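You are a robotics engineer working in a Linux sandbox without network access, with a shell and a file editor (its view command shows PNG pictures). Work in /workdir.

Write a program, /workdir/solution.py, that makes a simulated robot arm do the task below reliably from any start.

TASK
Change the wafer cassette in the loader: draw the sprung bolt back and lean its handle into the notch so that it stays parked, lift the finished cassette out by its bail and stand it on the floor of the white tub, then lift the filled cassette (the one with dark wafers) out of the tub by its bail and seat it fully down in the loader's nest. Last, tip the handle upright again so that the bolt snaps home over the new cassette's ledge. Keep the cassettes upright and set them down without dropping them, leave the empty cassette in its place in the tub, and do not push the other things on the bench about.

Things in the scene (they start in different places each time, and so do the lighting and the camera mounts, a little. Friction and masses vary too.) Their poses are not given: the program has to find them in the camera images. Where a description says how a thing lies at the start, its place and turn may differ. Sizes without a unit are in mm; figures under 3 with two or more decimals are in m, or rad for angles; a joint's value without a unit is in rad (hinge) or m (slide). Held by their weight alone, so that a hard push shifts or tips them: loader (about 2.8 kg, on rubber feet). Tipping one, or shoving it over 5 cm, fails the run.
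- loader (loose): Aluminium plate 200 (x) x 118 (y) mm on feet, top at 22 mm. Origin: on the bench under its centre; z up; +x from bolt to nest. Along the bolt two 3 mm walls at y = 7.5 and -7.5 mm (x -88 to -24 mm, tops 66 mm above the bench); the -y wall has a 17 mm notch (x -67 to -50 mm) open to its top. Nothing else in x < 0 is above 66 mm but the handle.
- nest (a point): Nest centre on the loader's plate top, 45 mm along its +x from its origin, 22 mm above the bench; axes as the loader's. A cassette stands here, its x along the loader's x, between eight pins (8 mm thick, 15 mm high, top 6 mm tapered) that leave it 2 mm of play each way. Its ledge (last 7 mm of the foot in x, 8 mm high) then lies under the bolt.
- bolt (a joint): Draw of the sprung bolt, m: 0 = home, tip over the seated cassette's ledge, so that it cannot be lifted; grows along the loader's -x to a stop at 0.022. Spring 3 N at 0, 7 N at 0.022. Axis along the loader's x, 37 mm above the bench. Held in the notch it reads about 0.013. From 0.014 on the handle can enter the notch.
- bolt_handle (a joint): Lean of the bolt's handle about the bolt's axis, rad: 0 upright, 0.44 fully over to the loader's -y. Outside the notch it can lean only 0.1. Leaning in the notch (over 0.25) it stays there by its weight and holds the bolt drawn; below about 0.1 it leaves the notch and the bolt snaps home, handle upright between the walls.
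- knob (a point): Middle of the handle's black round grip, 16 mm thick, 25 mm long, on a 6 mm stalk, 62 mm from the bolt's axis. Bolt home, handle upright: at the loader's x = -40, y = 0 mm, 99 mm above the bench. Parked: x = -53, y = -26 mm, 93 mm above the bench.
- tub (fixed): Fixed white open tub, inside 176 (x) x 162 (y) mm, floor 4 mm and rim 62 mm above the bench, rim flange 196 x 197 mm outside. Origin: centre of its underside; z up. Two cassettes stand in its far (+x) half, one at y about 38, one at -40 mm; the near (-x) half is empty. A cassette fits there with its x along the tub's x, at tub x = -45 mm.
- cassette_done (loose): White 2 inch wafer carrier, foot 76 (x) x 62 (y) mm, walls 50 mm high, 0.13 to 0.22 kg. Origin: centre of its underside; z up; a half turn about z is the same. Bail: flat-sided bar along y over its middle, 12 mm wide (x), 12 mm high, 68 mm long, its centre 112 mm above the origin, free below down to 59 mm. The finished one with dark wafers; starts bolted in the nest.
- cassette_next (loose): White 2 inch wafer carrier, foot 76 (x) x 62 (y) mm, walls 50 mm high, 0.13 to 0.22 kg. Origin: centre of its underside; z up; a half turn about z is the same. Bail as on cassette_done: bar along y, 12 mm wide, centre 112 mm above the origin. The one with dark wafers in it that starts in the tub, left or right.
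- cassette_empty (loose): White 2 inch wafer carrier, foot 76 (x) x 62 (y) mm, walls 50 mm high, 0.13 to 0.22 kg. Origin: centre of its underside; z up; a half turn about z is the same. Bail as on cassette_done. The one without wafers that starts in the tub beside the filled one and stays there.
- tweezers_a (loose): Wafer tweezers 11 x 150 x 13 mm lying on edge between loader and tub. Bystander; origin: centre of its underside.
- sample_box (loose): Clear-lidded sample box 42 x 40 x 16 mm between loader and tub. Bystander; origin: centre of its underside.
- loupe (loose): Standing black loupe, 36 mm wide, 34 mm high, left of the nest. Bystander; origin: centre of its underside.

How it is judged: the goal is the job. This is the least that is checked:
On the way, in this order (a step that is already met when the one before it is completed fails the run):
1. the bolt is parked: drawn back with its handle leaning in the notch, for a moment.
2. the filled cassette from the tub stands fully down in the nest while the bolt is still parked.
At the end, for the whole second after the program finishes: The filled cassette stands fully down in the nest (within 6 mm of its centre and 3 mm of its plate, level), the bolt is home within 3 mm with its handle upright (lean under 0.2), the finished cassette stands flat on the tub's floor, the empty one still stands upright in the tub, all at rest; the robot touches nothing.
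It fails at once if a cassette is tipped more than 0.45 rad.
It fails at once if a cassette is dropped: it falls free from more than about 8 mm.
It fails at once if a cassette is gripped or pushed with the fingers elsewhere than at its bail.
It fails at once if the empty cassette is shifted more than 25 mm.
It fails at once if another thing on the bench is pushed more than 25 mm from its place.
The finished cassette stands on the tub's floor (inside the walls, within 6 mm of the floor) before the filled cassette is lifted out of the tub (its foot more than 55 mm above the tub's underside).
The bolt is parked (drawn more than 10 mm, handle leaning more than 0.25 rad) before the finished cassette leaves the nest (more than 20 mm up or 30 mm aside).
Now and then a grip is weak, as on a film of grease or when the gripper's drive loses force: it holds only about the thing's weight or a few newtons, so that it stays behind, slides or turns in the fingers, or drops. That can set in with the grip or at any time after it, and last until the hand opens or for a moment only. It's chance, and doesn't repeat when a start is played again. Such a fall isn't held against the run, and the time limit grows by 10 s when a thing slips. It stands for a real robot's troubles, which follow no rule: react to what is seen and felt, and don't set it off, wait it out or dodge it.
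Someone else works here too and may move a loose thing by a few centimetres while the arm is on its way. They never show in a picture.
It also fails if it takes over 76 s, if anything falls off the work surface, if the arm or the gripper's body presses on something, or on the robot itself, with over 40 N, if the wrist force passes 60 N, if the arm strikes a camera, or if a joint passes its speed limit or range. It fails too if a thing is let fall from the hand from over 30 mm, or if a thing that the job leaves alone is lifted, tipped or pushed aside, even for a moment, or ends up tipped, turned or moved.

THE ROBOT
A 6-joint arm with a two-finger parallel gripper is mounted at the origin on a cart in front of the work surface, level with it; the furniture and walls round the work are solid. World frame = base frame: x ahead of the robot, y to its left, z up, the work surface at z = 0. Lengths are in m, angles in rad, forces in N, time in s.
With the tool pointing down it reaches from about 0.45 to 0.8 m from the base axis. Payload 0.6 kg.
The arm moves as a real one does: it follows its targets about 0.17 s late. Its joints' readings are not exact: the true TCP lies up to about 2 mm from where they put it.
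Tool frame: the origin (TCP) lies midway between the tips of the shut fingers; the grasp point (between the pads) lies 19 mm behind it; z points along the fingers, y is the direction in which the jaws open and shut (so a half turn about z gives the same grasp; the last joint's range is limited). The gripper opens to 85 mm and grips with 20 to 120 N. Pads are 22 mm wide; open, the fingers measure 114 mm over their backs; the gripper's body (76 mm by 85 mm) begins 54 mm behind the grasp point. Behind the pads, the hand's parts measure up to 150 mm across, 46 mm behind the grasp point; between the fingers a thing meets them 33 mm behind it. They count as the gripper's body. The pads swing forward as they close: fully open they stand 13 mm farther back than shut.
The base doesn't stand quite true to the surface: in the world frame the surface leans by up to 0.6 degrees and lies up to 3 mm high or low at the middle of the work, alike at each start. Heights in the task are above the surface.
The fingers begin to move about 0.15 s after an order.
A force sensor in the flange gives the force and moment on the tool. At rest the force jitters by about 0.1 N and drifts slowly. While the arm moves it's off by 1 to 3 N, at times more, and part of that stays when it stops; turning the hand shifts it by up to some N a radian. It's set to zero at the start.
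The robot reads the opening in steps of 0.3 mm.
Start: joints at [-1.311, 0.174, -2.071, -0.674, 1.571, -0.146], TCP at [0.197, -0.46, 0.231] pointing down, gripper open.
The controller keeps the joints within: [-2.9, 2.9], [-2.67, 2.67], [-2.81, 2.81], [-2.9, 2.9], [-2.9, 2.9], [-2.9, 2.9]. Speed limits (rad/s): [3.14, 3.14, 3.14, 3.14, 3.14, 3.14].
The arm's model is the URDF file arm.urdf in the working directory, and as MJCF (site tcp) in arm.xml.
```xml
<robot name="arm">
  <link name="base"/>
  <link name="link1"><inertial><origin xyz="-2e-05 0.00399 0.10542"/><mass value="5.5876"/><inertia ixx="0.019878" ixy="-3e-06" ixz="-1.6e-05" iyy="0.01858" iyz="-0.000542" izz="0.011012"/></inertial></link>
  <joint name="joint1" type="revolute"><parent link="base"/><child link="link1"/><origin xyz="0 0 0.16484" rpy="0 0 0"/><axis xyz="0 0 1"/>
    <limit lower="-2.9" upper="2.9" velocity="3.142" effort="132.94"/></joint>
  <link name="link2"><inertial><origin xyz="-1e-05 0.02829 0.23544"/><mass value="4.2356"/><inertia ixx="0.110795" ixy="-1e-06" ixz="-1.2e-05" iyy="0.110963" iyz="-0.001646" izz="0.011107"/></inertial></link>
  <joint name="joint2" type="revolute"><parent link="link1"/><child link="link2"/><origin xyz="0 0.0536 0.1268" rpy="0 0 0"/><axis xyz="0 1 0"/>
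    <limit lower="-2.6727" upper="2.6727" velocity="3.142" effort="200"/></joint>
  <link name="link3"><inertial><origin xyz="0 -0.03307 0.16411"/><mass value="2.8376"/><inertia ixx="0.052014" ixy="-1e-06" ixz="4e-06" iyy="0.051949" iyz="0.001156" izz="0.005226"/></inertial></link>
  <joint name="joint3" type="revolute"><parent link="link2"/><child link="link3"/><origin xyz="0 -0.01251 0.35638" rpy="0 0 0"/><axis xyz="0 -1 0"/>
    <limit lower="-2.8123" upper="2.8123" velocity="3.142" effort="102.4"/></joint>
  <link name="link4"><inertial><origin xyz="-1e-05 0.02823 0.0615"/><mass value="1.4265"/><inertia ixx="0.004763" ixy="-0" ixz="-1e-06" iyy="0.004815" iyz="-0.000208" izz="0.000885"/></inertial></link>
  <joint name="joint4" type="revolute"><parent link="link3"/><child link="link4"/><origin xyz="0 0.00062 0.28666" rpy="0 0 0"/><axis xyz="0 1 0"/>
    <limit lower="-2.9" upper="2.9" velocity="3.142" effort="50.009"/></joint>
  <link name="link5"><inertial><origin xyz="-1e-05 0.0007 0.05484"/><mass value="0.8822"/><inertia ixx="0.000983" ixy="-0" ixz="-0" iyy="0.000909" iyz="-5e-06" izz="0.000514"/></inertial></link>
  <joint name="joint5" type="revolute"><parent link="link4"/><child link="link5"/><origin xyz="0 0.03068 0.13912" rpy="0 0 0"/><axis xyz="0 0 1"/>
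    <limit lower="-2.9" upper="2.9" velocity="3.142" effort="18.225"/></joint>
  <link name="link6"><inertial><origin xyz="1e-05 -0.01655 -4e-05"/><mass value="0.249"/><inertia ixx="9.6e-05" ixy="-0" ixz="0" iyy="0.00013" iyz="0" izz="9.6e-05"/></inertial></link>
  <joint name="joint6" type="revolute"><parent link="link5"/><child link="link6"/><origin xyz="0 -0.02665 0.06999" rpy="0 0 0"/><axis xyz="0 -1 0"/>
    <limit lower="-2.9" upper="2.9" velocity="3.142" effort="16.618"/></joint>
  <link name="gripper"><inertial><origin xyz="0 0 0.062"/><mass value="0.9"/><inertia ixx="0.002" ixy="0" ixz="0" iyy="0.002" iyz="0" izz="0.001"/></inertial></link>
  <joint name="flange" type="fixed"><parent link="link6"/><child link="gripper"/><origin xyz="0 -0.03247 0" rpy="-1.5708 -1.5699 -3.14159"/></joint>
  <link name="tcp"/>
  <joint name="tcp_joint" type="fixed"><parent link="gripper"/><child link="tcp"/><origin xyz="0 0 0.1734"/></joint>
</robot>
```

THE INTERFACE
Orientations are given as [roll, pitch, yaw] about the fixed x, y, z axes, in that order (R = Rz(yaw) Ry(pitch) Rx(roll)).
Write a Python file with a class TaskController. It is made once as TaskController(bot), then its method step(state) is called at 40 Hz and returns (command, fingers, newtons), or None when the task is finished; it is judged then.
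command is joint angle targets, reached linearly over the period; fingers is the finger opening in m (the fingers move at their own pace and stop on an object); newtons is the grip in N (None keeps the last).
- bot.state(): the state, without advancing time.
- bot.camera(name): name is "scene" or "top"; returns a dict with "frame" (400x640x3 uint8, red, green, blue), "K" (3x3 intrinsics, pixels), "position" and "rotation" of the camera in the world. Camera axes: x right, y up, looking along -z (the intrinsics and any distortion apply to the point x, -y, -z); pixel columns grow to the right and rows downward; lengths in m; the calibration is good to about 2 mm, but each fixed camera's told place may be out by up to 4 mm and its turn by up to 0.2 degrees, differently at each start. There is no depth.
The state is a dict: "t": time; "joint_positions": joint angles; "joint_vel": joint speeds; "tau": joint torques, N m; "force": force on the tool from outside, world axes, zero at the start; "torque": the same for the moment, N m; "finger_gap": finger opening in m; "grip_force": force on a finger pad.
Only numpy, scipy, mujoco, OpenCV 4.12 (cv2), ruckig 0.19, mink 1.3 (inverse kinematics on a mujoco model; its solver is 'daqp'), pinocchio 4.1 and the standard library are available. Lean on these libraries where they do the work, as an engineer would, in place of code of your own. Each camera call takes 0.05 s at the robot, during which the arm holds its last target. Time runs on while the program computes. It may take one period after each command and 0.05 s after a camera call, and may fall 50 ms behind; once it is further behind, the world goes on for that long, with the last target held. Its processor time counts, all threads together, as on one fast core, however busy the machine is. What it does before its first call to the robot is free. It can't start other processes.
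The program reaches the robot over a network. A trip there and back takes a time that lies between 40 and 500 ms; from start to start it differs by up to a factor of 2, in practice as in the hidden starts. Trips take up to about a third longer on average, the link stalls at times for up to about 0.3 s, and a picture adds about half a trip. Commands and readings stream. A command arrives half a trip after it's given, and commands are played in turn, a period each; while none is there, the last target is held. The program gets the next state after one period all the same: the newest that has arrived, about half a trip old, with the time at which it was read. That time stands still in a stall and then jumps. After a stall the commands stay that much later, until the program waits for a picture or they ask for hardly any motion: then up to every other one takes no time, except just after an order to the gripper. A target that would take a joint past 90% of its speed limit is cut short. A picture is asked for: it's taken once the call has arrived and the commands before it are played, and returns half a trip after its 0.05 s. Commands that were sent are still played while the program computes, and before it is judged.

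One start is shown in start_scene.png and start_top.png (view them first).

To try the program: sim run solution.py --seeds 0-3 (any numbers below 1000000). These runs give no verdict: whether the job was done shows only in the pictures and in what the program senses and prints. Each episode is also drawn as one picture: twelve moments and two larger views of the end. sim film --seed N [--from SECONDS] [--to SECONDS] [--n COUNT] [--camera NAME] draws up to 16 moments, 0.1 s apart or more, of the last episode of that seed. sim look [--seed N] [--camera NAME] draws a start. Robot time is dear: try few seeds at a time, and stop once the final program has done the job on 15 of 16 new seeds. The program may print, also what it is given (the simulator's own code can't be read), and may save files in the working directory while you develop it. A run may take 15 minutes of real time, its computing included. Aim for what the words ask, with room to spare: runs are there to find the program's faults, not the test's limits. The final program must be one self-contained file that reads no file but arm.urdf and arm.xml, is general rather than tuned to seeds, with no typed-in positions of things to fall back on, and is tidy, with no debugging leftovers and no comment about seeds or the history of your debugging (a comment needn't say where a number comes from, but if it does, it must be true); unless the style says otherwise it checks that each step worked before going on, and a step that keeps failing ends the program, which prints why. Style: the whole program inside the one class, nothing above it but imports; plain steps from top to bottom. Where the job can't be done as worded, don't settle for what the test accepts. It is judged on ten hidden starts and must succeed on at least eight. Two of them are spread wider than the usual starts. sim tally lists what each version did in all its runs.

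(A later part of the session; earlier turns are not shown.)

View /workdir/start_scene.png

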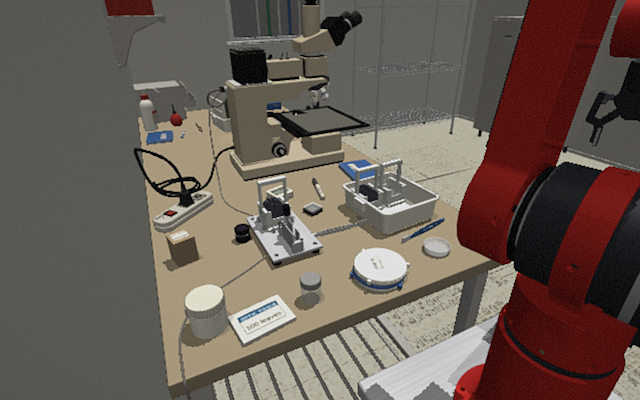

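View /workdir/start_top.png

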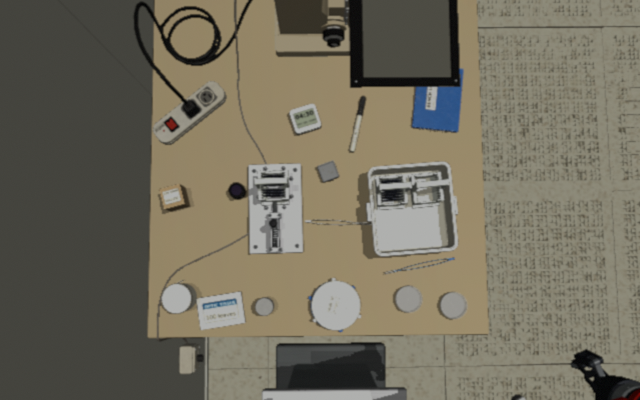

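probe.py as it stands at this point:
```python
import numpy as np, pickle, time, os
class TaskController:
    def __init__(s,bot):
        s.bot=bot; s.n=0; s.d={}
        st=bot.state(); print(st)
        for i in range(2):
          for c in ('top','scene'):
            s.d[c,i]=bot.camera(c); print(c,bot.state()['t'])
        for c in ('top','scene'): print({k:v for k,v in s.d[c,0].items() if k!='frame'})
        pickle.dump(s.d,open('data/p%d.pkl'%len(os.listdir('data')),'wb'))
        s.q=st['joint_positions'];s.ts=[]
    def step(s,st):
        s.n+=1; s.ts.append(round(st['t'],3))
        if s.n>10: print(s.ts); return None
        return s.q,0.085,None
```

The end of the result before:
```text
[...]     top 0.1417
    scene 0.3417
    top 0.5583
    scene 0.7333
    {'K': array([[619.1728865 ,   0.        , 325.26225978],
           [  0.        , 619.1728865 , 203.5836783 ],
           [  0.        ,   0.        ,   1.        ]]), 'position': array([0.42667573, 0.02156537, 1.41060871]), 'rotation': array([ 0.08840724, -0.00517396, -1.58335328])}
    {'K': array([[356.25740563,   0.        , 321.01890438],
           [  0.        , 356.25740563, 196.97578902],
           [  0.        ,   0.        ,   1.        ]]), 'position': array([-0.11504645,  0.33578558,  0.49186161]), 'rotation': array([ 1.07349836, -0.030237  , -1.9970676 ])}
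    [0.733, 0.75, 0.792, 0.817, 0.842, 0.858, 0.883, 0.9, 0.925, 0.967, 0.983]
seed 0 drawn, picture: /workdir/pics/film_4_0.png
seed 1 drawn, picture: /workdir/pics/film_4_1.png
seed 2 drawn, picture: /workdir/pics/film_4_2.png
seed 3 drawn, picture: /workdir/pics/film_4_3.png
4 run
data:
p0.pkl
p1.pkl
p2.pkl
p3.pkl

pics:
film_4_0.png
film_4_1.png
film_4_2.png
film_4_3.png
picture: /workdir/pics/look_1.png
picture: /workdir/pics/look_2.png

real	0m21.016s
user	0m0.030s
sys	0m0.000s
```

```bash
cd /workdir; for s in 10 11 12 13 14 15 16 17 18 19 20 21; do sim look --seed $s --camera top; done; python -c "
import cv2,glob,numpy as np
for f in sorted(glob.glob('pics/look*')): print(f,cv2.imread(f).shape)
im=[cv2.imread('pics/look_%d.png'%i) for i in range(3,15)]
im=[i[60:360,140:500] for i in im]
cv2.imwrite('/tmp/a.png',cv2.resize(np.vstack([np.hstack(im[i*4:i*4+4]) for i in range(3)]),None,fx=1.3,fy=1.3))
"
```

View /workdir/pics/film_4_0.png

View /tmp/a.png

```text
picture: /workdir/pics/look_3.png
picture: /workdir/pics/look_4.png
picture: /workdir/pics/look_5.png
picture: /workdir/pics/look_6.png
picture: /workdir/pics/look_7.png
picture: /workdir/pics/look_8.png
picture: /workdir/pics/look_9.png
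picture: /workdir/pics/look_10.png
picture: /workdir/pics/look_11.png
picture: /workdir/pics/look_12.png
picture: /workdir/pics/look_13.png
picture: /workdir/pics/look_14.png
pics/look_1.png (400, 640, 3)
pics/look_10.png (400, 640, 3)
pics/look_11.png (400, 640, 3)
pics/look_12.png (400, 640, 3)
pics/look_13.png (400, 640, 3)
pics/look_14.png (400, 640, 3)
pics/look_2.png (400, 640, 3)
pics/look_3.png (400, 640, 3)
pics/look_4.png (400, 640, 3)
pics/look_5.png (400, 640, 3)
pics/look_6.png (400, 640, 3)
pics/look_7.png (400, 640, 3)
pics/look_8.png (400, 640, 3)
pics/look_9.png (400, 640, 3)
```

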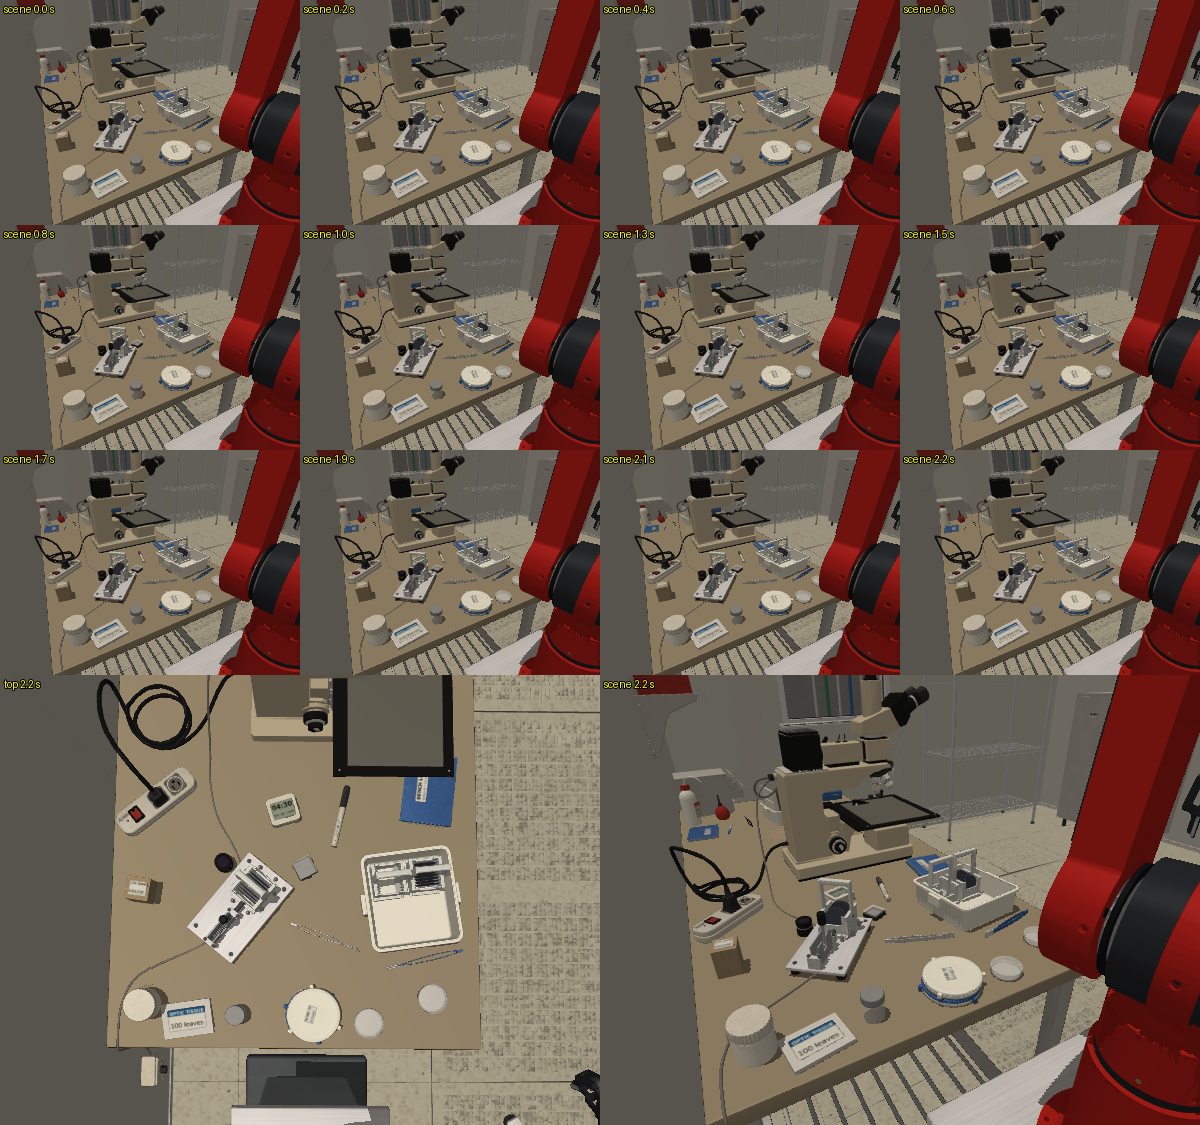

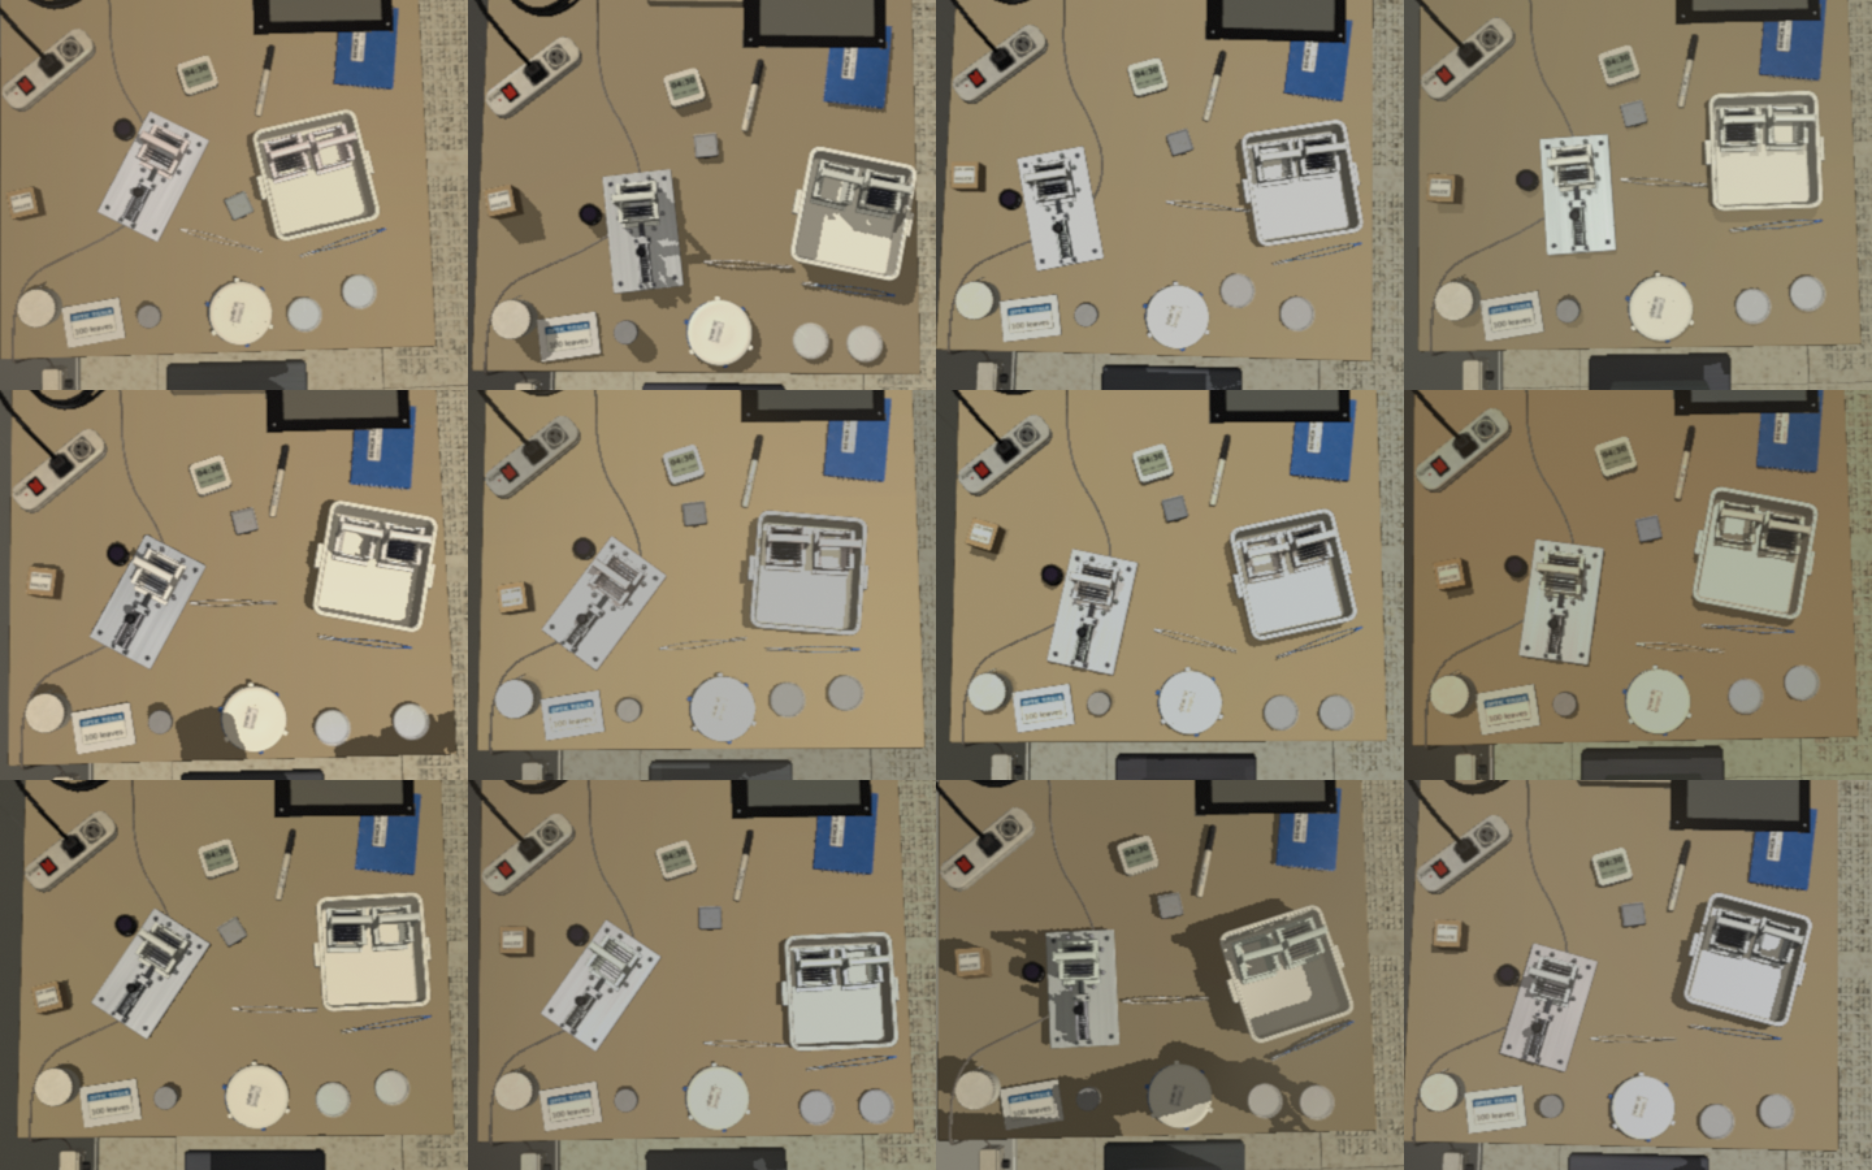

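```bash
cd /workdir; cat > /tmp/v.py <<'E'
import pickle,numpy as np,cv2
from scipy.spatial.transform import Rotation as Ro
def load(i): return pickle.load(open('/workdir/data/p%d.pkl'%i,'rb'))
def proj(c,P):
    R=Ro.from_euler('xyz',c['rotation']).as_matrix()
    p=(P-c['position'])@R*[1,-1,-1]
    u=p@c['K'].T
    return u[...,:2]/u[...,2:]
def back(c,uv,z):
    R=Ro.from_euler('xyz',c['rotation']).as_matrix()
    d=R@(np.linalg.solve(c['K'],[*uv,1])*[1,-1,-1])
    return c['position']+d*(z-c['position'][2])/d[2]
E
python -c "
import sys;sys.path.insert(0,'/tmp')
from v import *
rows=[]
for i in range(4):
    d=load(i)
    print(np.abs(d['top',0]['frame'].astype(float)-d['top',1]['frame']).mean(),np.abs(d['scene',0]['frame'].astype(float)-d['scene',1]['frame']).mean())
    r=[]
    for c in ('top','scene'):
        u=proj(d[c,0],np.array([.58,-.02,.05])).astype(int)
        r.append(cv2.resize(d[c,0]['frame'][u[1]-75:u[1]+75,u[0]-140:u[0]+140,::-1],None,fx=7,fy=7,interpolation=cv2.INTER_CUBIC))
    cv2.imwrite('/tmp/z%d.png'%i,np.vstack(r))
"
```

View /tmp/z0.png

View /tmp/z1.png

View /tmp/z2.png

```text
0.5039088541666666 2.307975260416667
0.51036328125 2.5380052083333333
0.51501953125 2.4746315104166667
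0.5268723958333333 2.39271484375
```

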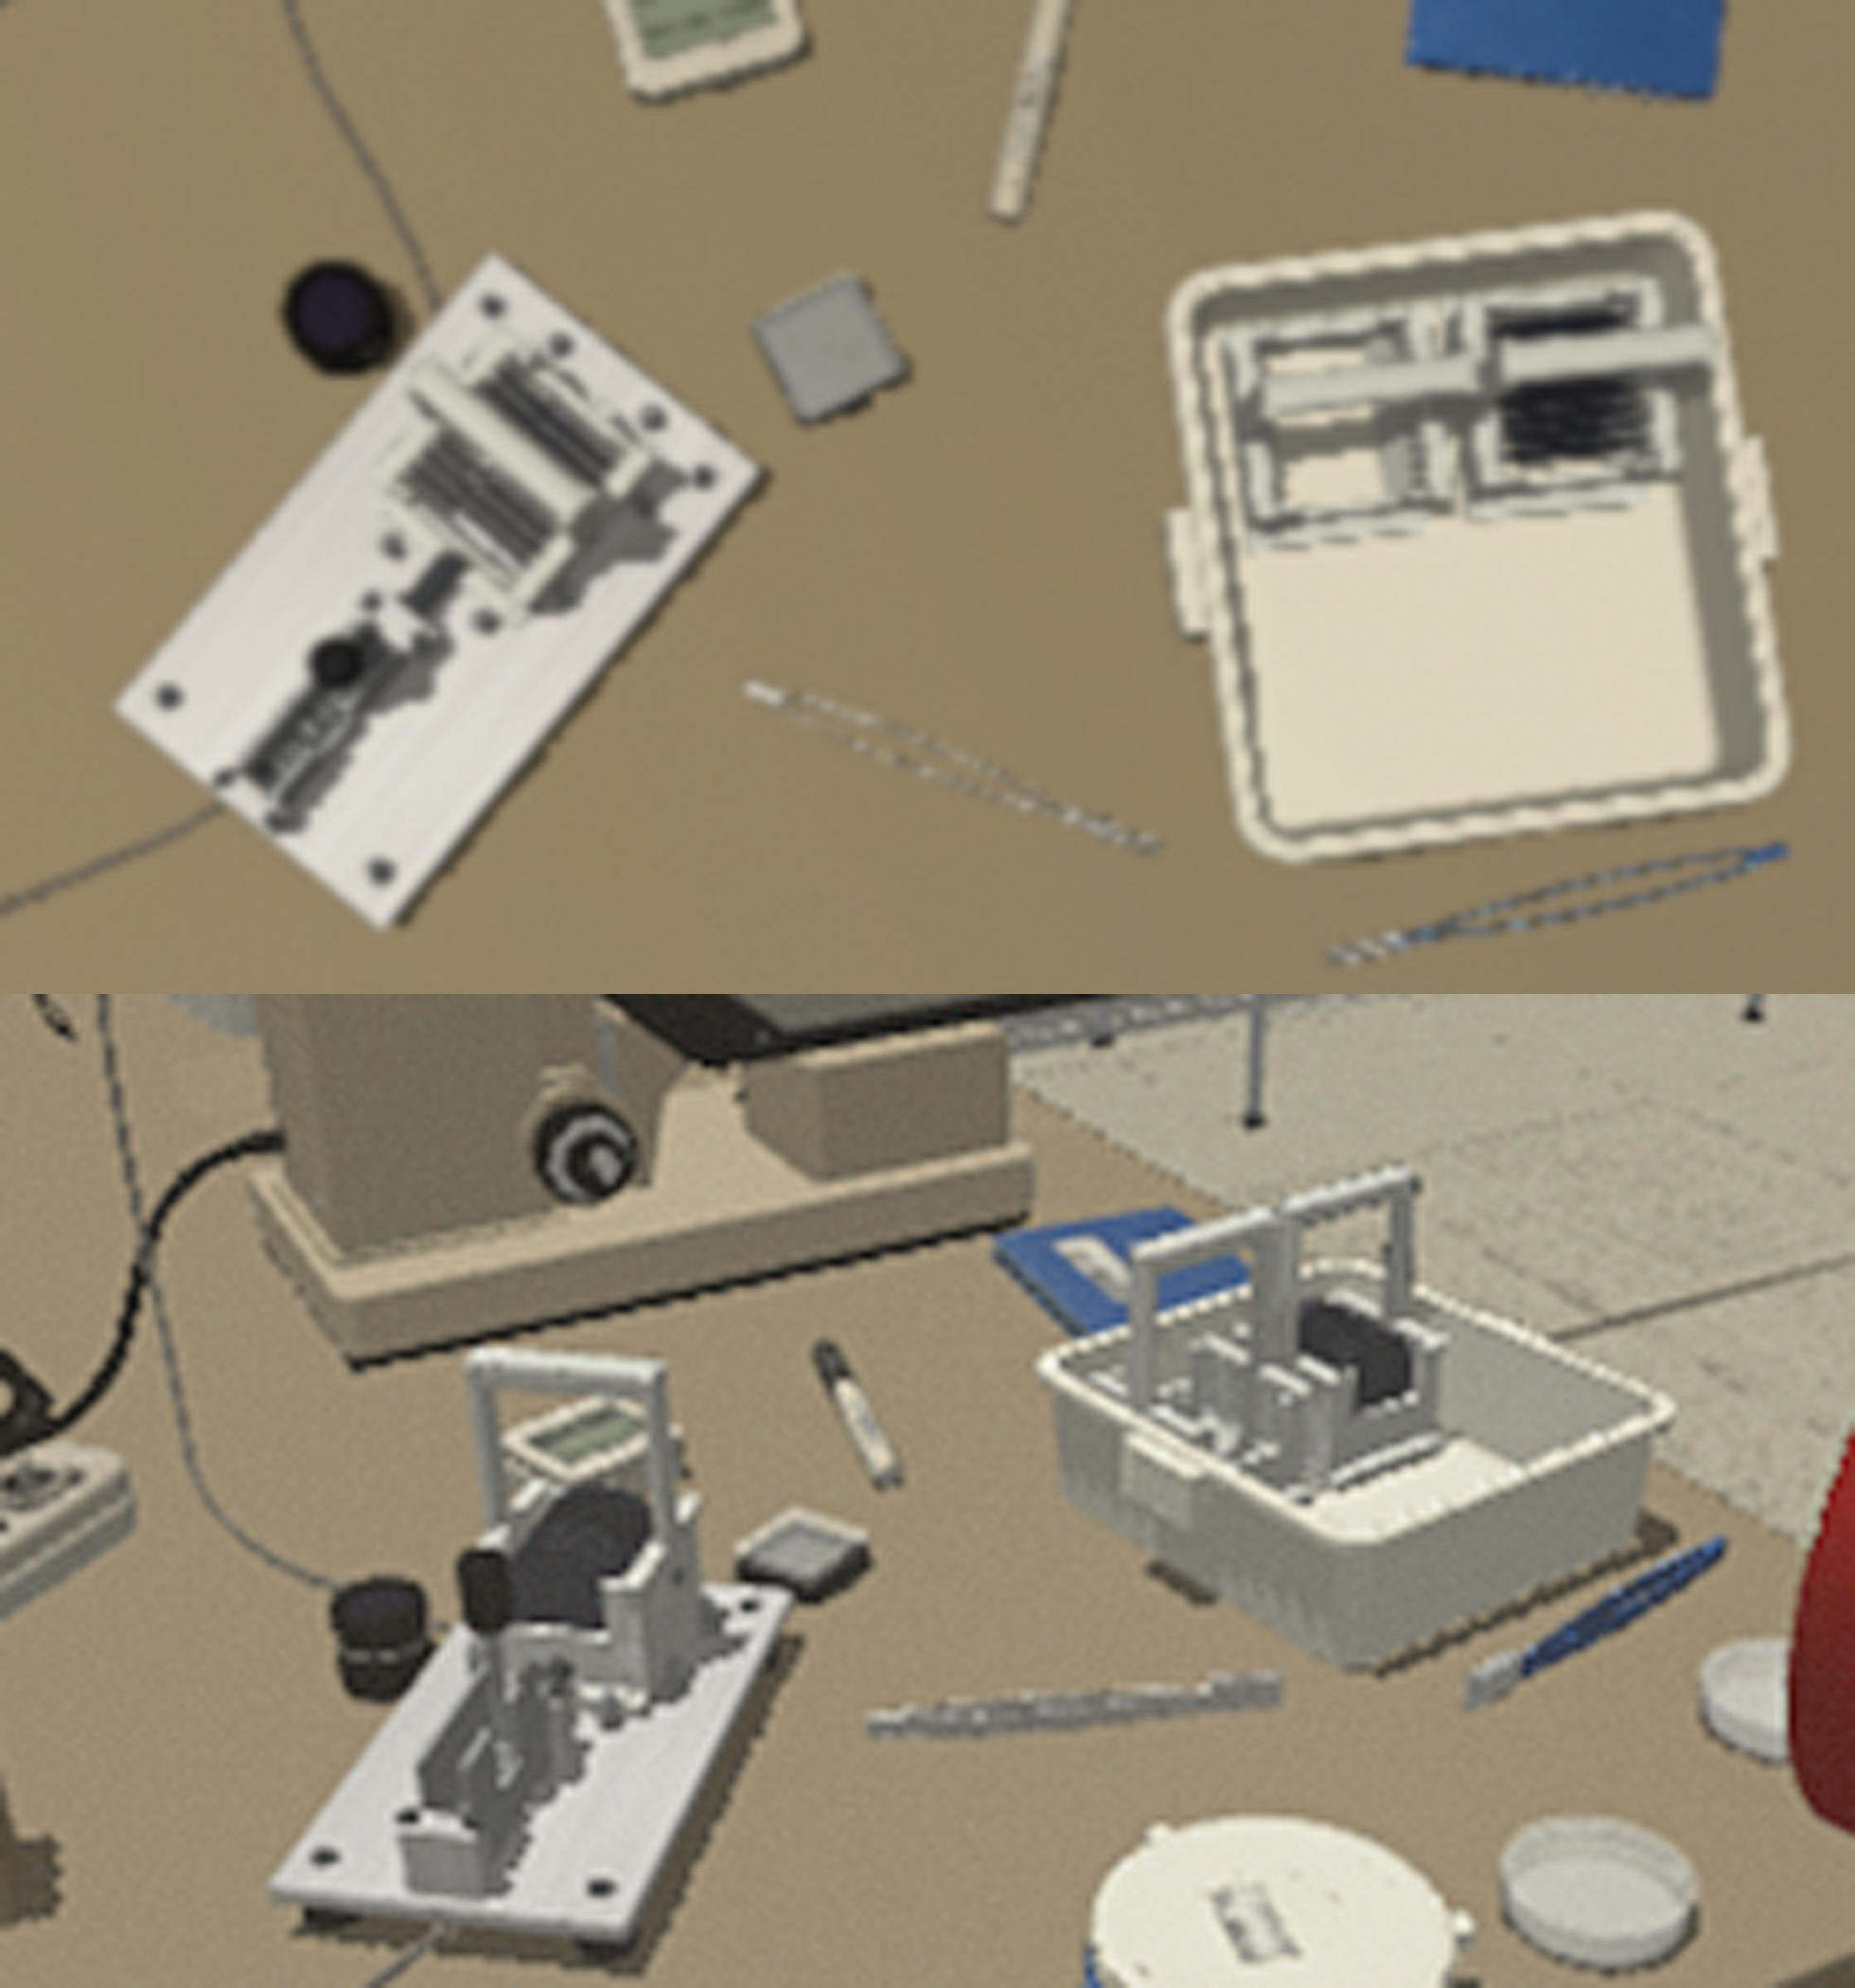

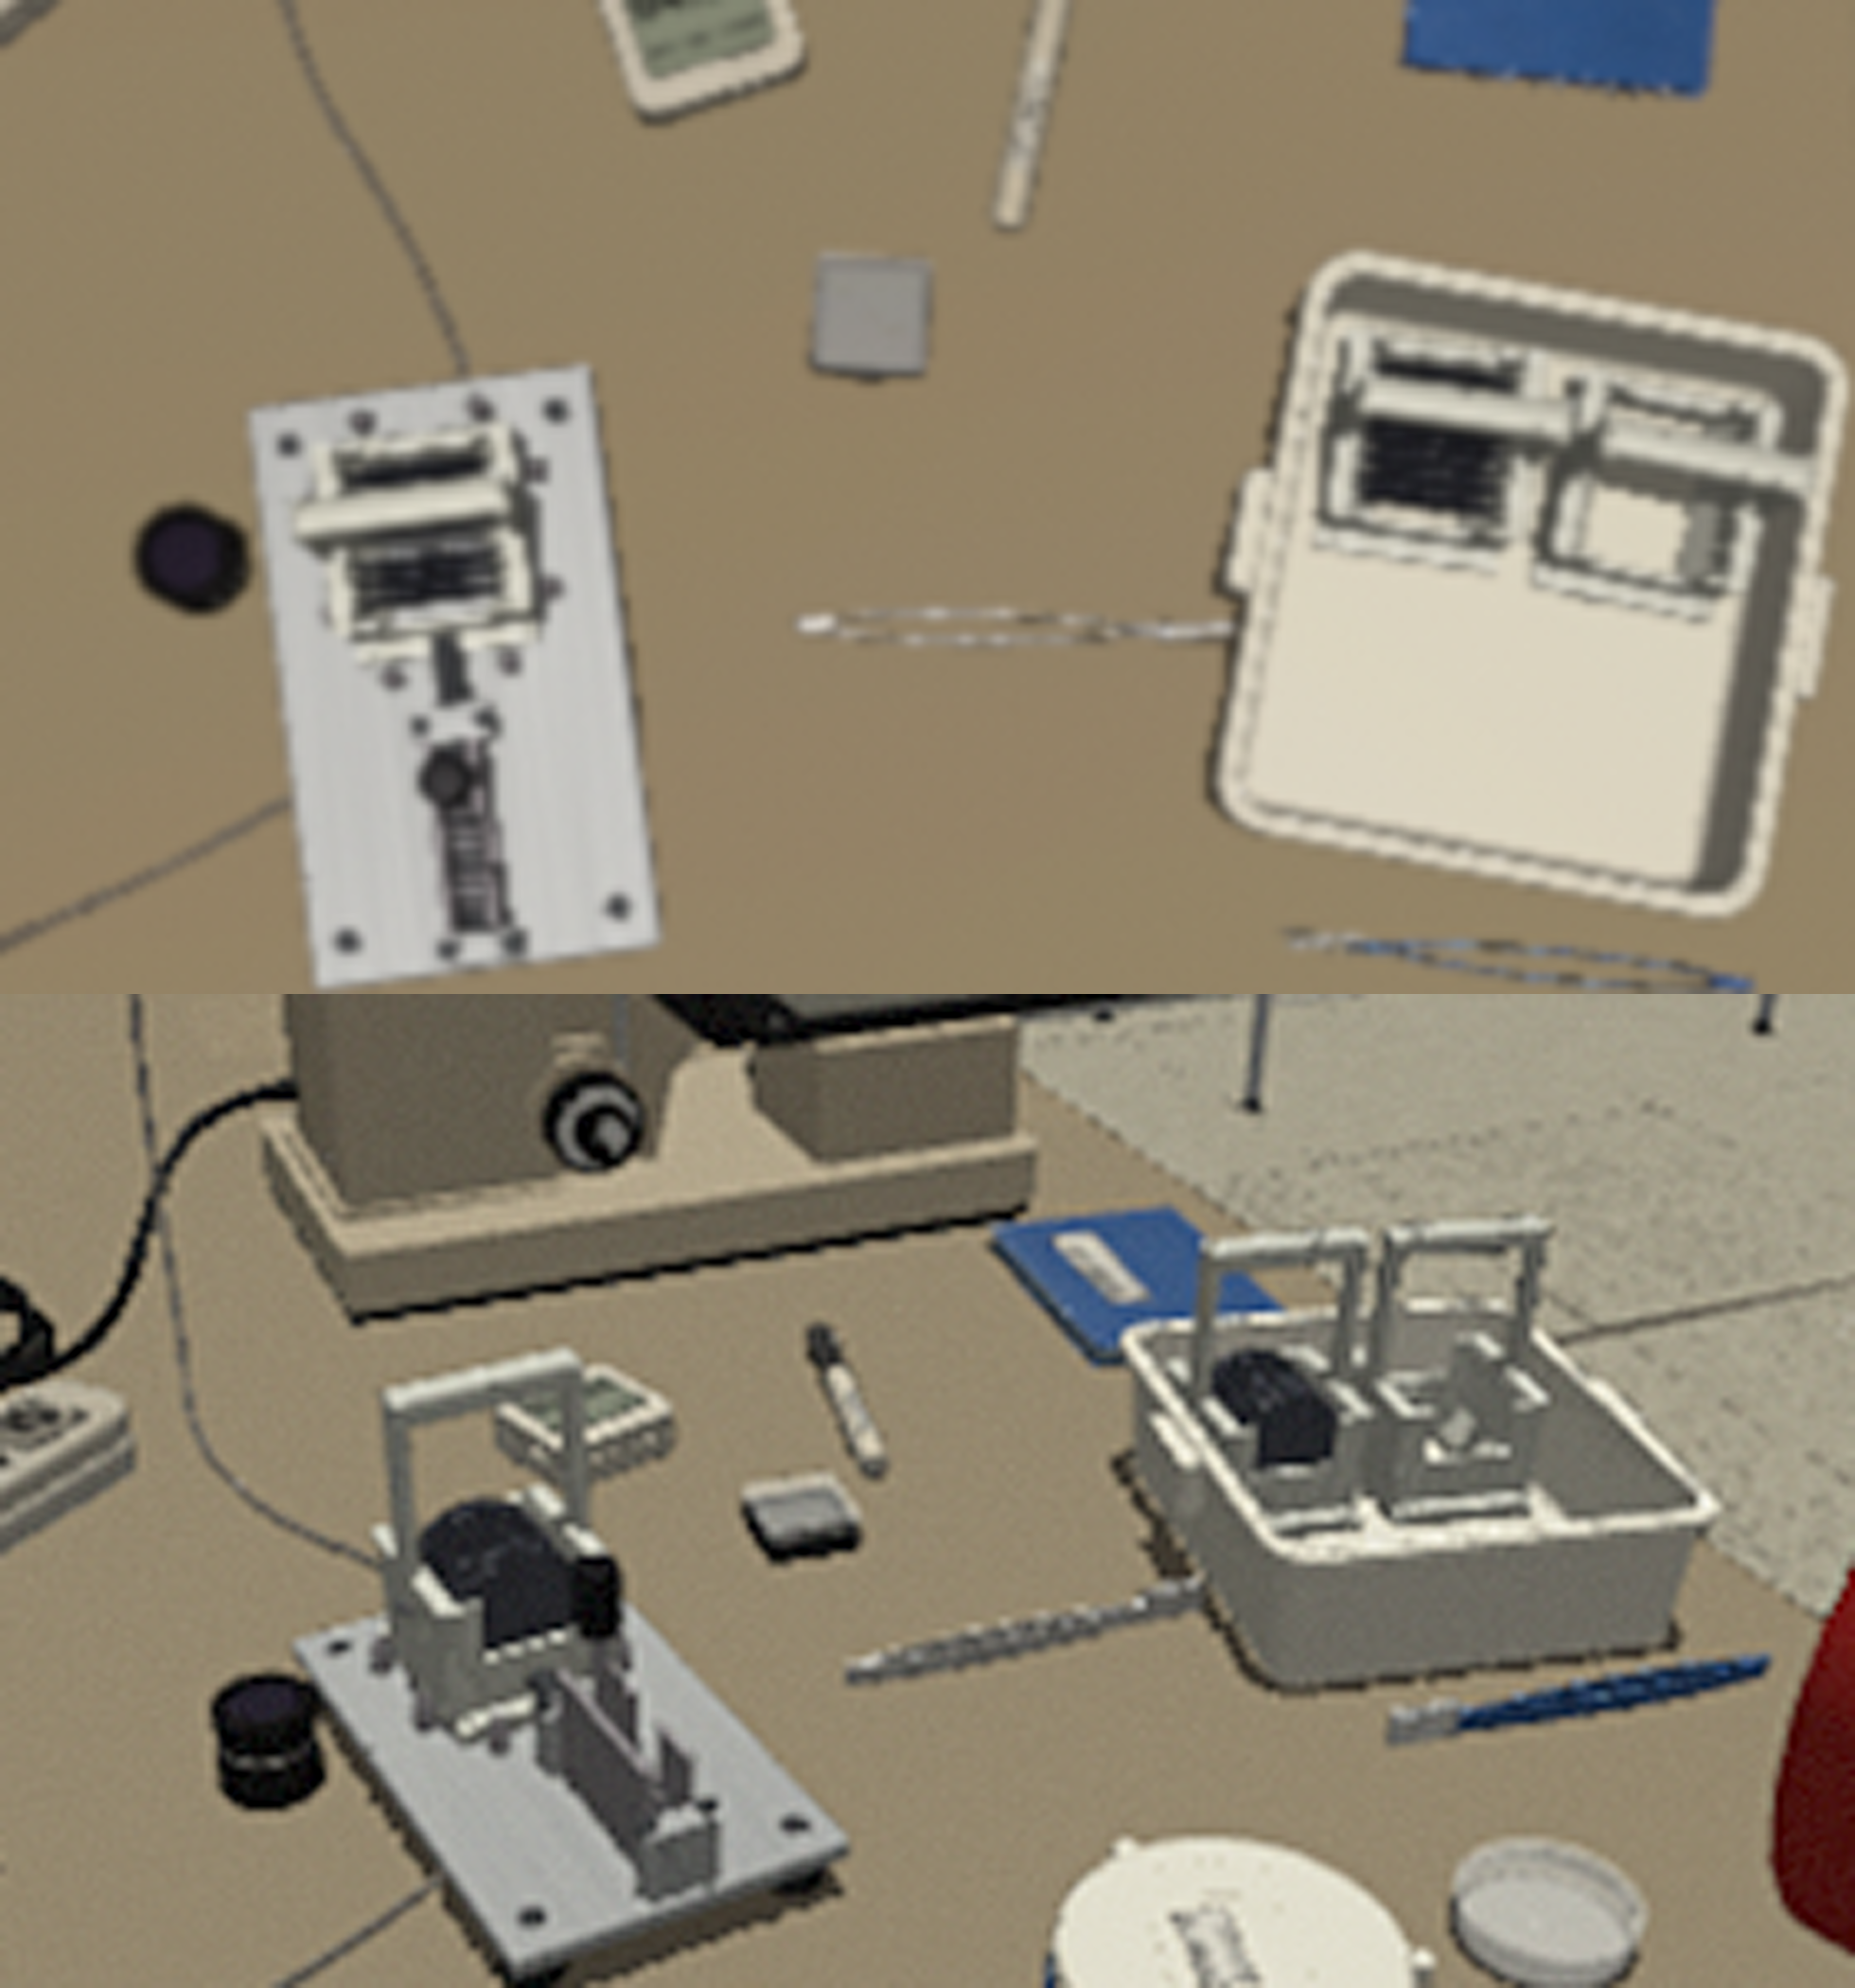

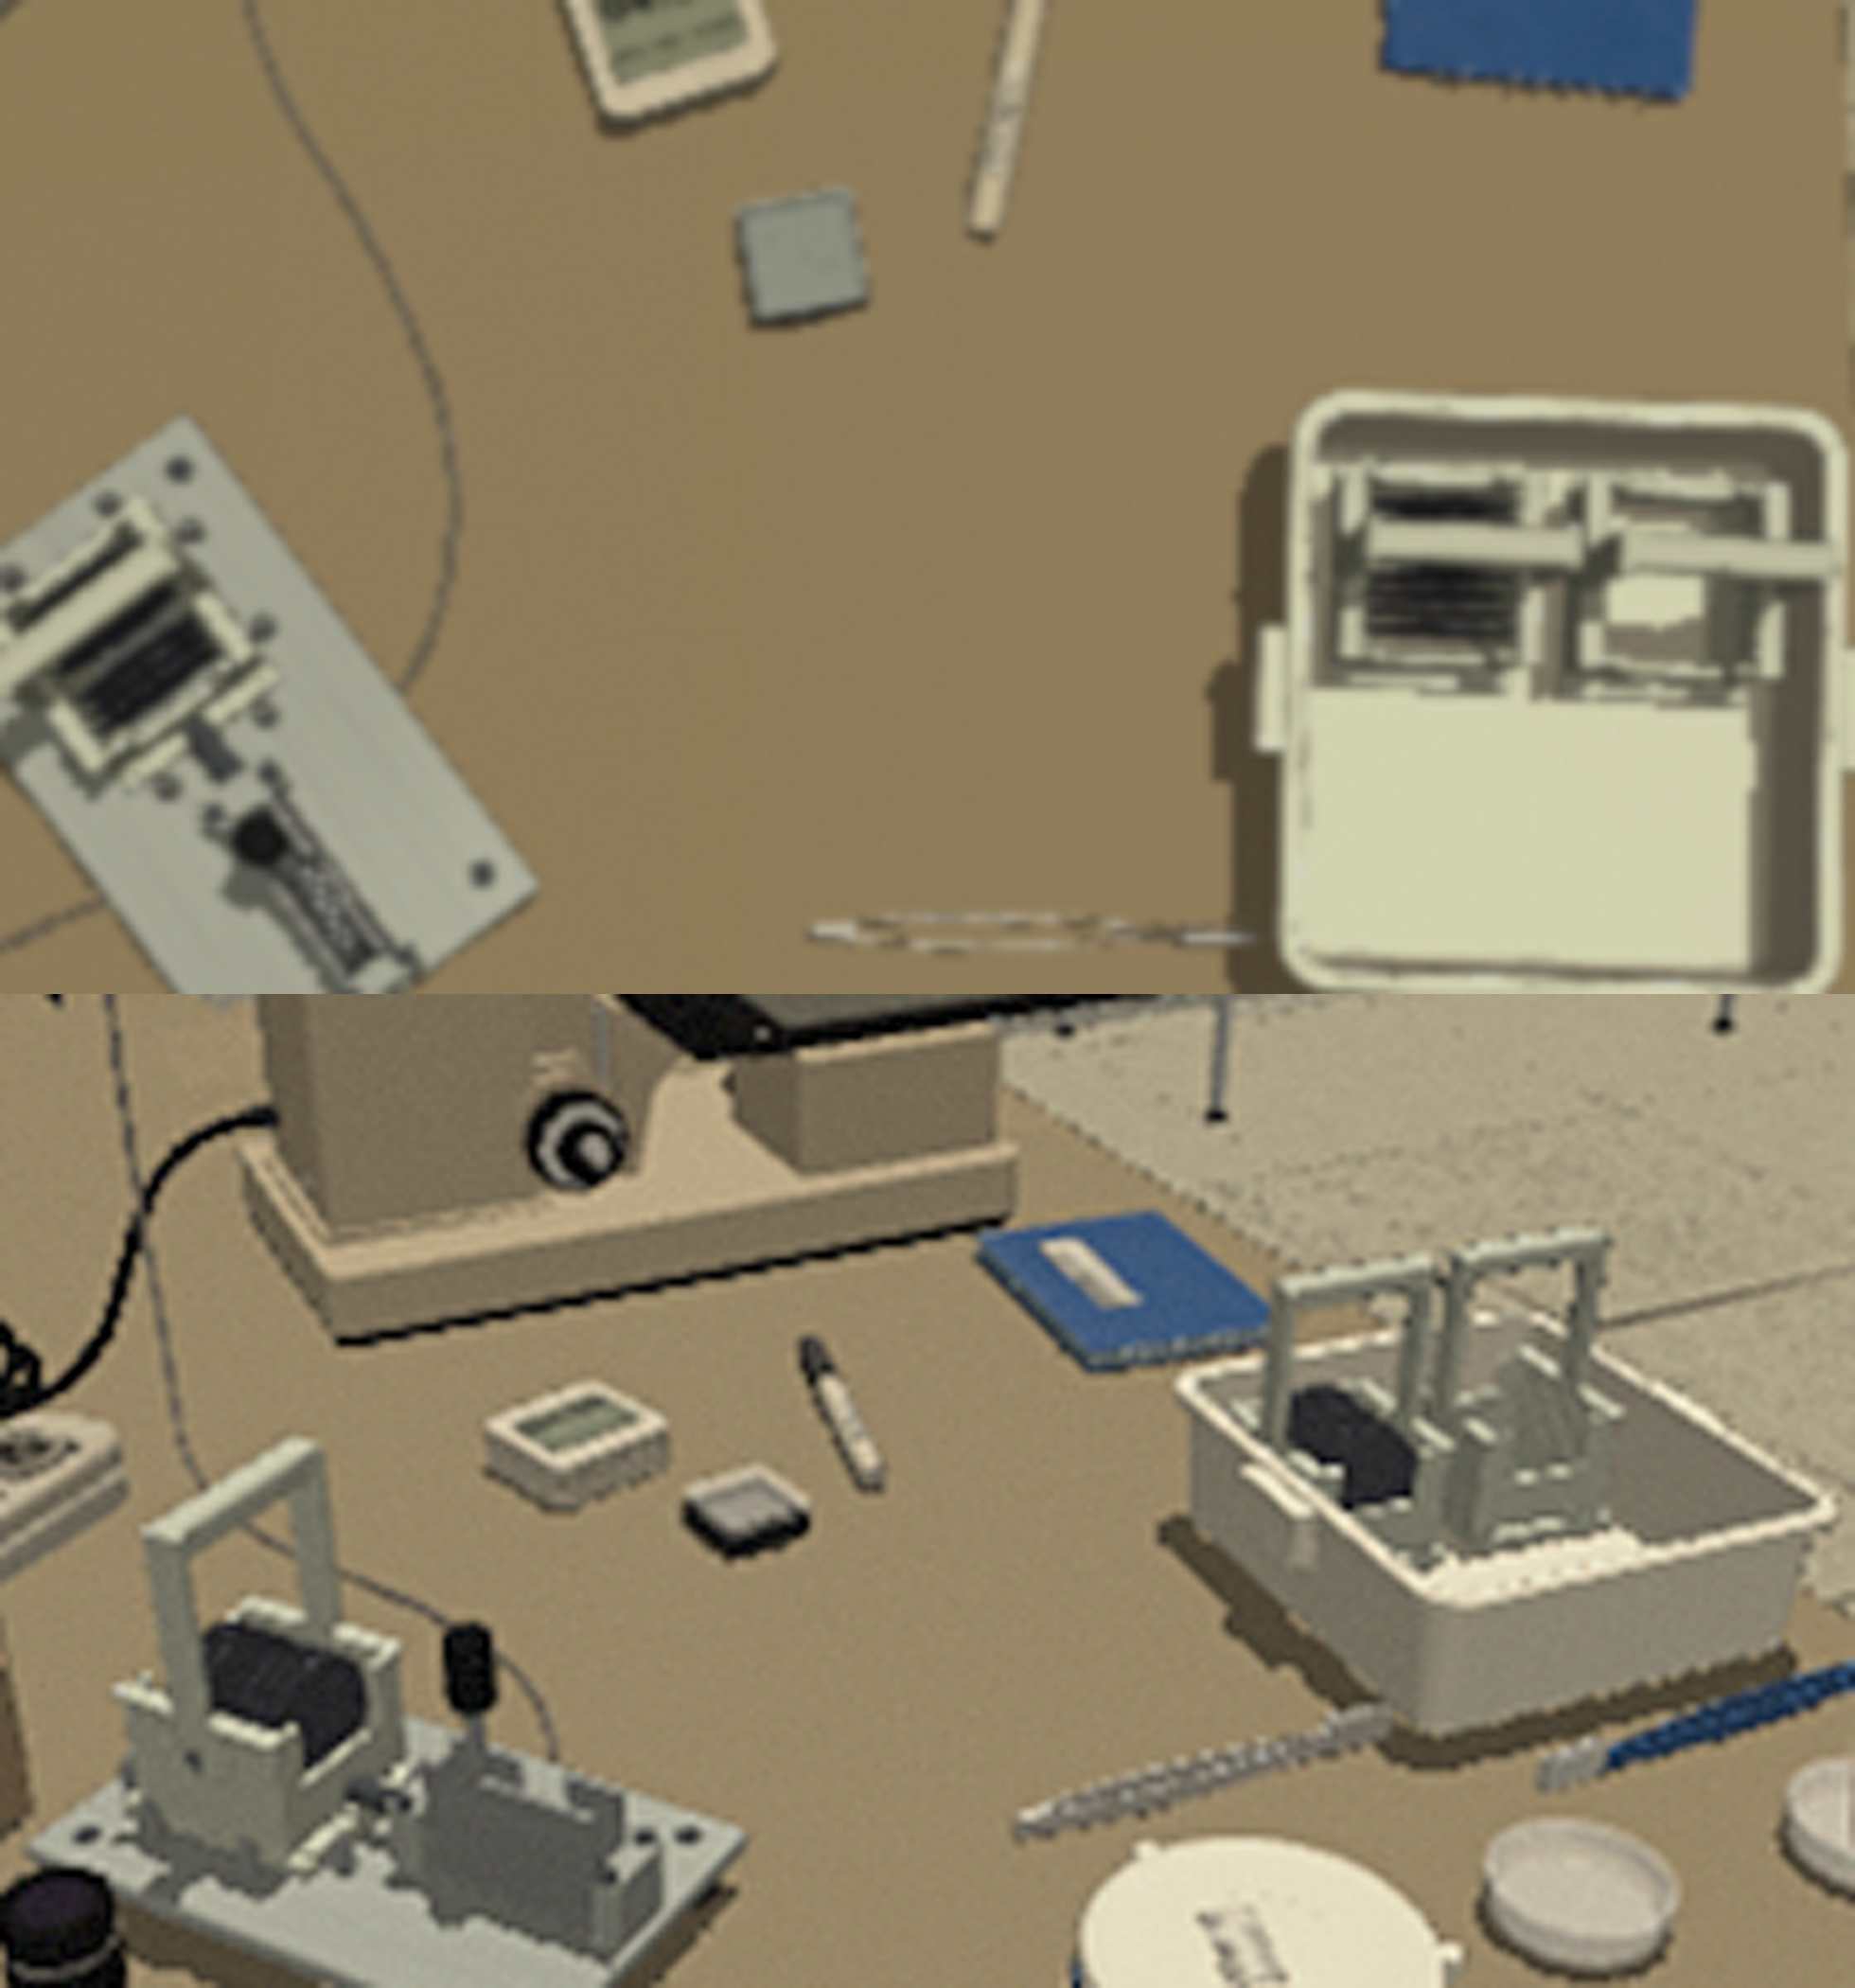

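```bash
cd /workdir; cat > probe2.py <<'E'
import numpy as np, pickle, os, mujoco, mink
from scipy.spatial.transform import Rotation as Ro
class TaskController:
    def __init__(s,bot):
        s.bot=bot; s.m=mujoco.MjModel.from_xml_path('arm.xml'); s.c=mink.Configuration(s.m)
        s.t=mink.FrameTask('tcp','site',1,1); s.log=[]; s.pics=[]
        s.q=np.array([-1.311, 0.174, -2.071, -0.674, 1.571, -0.146]); s.c.update(s.q)
        T=s.c.get_transform_frame_to_world('tcp','site'); print(T.as_matrix().round(3))
        s.p=np.r_[T.translation(),Ro.from_matrix(T.rotation().as_matrix()).as_euler('xyz')[2]]; print(s.p)
        s.g=0.085; s.gen=s.run()
    def ik(s,p):
        s.t.set_target(mink.SE3.from_rotation_and_translation(mink.SO3.from_rpy_radians(np.pi,0,p[3]),p[:3]))
        for i in range(3): s.c.integrate_inplace(mink.solve_ik(s.c,[s.t],1,'daqp',1e-8),1)
        return s.c.q.copy()
    def go(s,p,T,w=1.0):
        p=np.array(p);a=s.p.copy();n=int(T*40)
        for i in range(1,n+1):
            u=i/n;s.p=a+(p-a)*(10*u**3-15*u**4+6*u**5);s.q=s.ik(s.p);yield
        for i in range(int(w*40)): yield
        print(p,s.q.round(2))
    def pic(s): s.pics.append((s.st,s.bot.camera('top'),s.bot.camera('scene')))
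    def run(s):
        s.pic()
        y=np.pi/2*np.sign(s.p[3])
        yield from s.go([.5,-.3,.25,y],2,0)
        yield from s.go([.55,.13,.2,y],2)
        s.pic()
        s.g=0.035
        yield from s.go([.55,.13,.2,y],.1)
        yield from s.go([.55,.13,.18,y],1)
        yield from s.go([.53,.13,.18,y],1)
        yield from s.go([.53,.11,.18,y],1)
        s.pic()
        yield from s.go([.53,.11,.18,y+.6],1)
        s.g=0
        yield from s.go([.62,-.2,.26,y-.5],1.5)
        yield from s.go([.62,-.2,.18,y-.5],1)
        s.pic()
    def step(s,st):
        s.st=st
        try: next(s.gen)
        except StopIteration:
            pickle.dump((s.log,s.pics),open('m.pkl','wb'));return None
        s.log.append((st,s.q.copy(),s.p.copy(),s.g))
        return s.q,s.g,20
E
sim run probe2.py --seeds 4; sed -i 's/range(2)/range(1)/; s/s.n>10/s.n>0/' probe.py; sim run probe.py --seeds 10-21 | grep -E "^seed.*ran" ; ls data
```

```text
seed 4: ran (21.51 s)
  peaks (forces smoothed over 0.04 s; joint_speed as a share of its limit): {'wrist_N': 1.83, 'joint_speed': 0.33}
  printed:
    [[ 0.394 -0.919  0.     0.197]
     [-0.919 -0.394  0.    -0.459]
     [-0.    -0.    -1.     0.231]
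     [ 0.     0.     0.     1.   ]]
    [ 0.19708683 -0.45949145  0.23112134 -1.16589633]
    [ 0.5        -0.3         0.25       -1.57079633] [-0.66  0.35 -1.75 -0.53  1.57  0.91]
    [ 0.55        0.13        0.2        -1.57079633] [ 0.1   0.39 -1.9  -0.72  1.57  1.67]
    [ 0.55        0.13        0.2        -1.57079633] [ 0.1   0.39 -1.9  -0.72  1.57  1.67]
    [ 0.55        0.13        0.18       -1.57079633] [ 0.1   0.43 -1.93 -0.79  1.57  1.67]
    [ 0.53        0.13        0.18       -1.57079633] [ 0.11  0.39 -2.   -0.82  1.57  1.68]
    [ 0.53        0.11        0.18       -1.57079633] [ 0.07  0.38 -2.01 -0.82  1.57  1.64]
    [ 0.53        0.11        0.18       -0.97079633] [ 0.07  0.38 -2.01 -0.82  1.57  1.04]
    [ 0.62       -0.2         0.26       -2.07079633] [-0.42  0.51 -1.46 -0.39  1.57  1.65]
    [ 0.62       -0.2         0.18       -2.07079633] [-0.42  0.62 -1.58 -0.63  1.57  1.65]
seed 4 drawn, picture: /workdir/pics/film_5_4.png
1 run
seed 10: ran (1.71 s)
seed 11: ran (1.58 s)
seed 12: ran (1.59 s)
seed 13: ran (1.59 s)
seed 14: ran (1.72 s)
seed 15: ran (1.6 s)
seed 16: ran (1.63 s)
seed 17: ran (1.57 s)
seed 18: ran (1.73 s)
seed 19: ran (1.81 s)
seed 20: ran (1.69 s)
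seed 21: ran (1.57 s)
p0.pkl
p1.pkl
p10.pkl
p11.pkl
p12.pkl
p13.pkl
p14.pkl
p15.pkl
p2.pkl
p3.pkl
p4.pkl
p5.pkl
p6.pkl
p7.pkl
p8.pkl
p9.pkl
```

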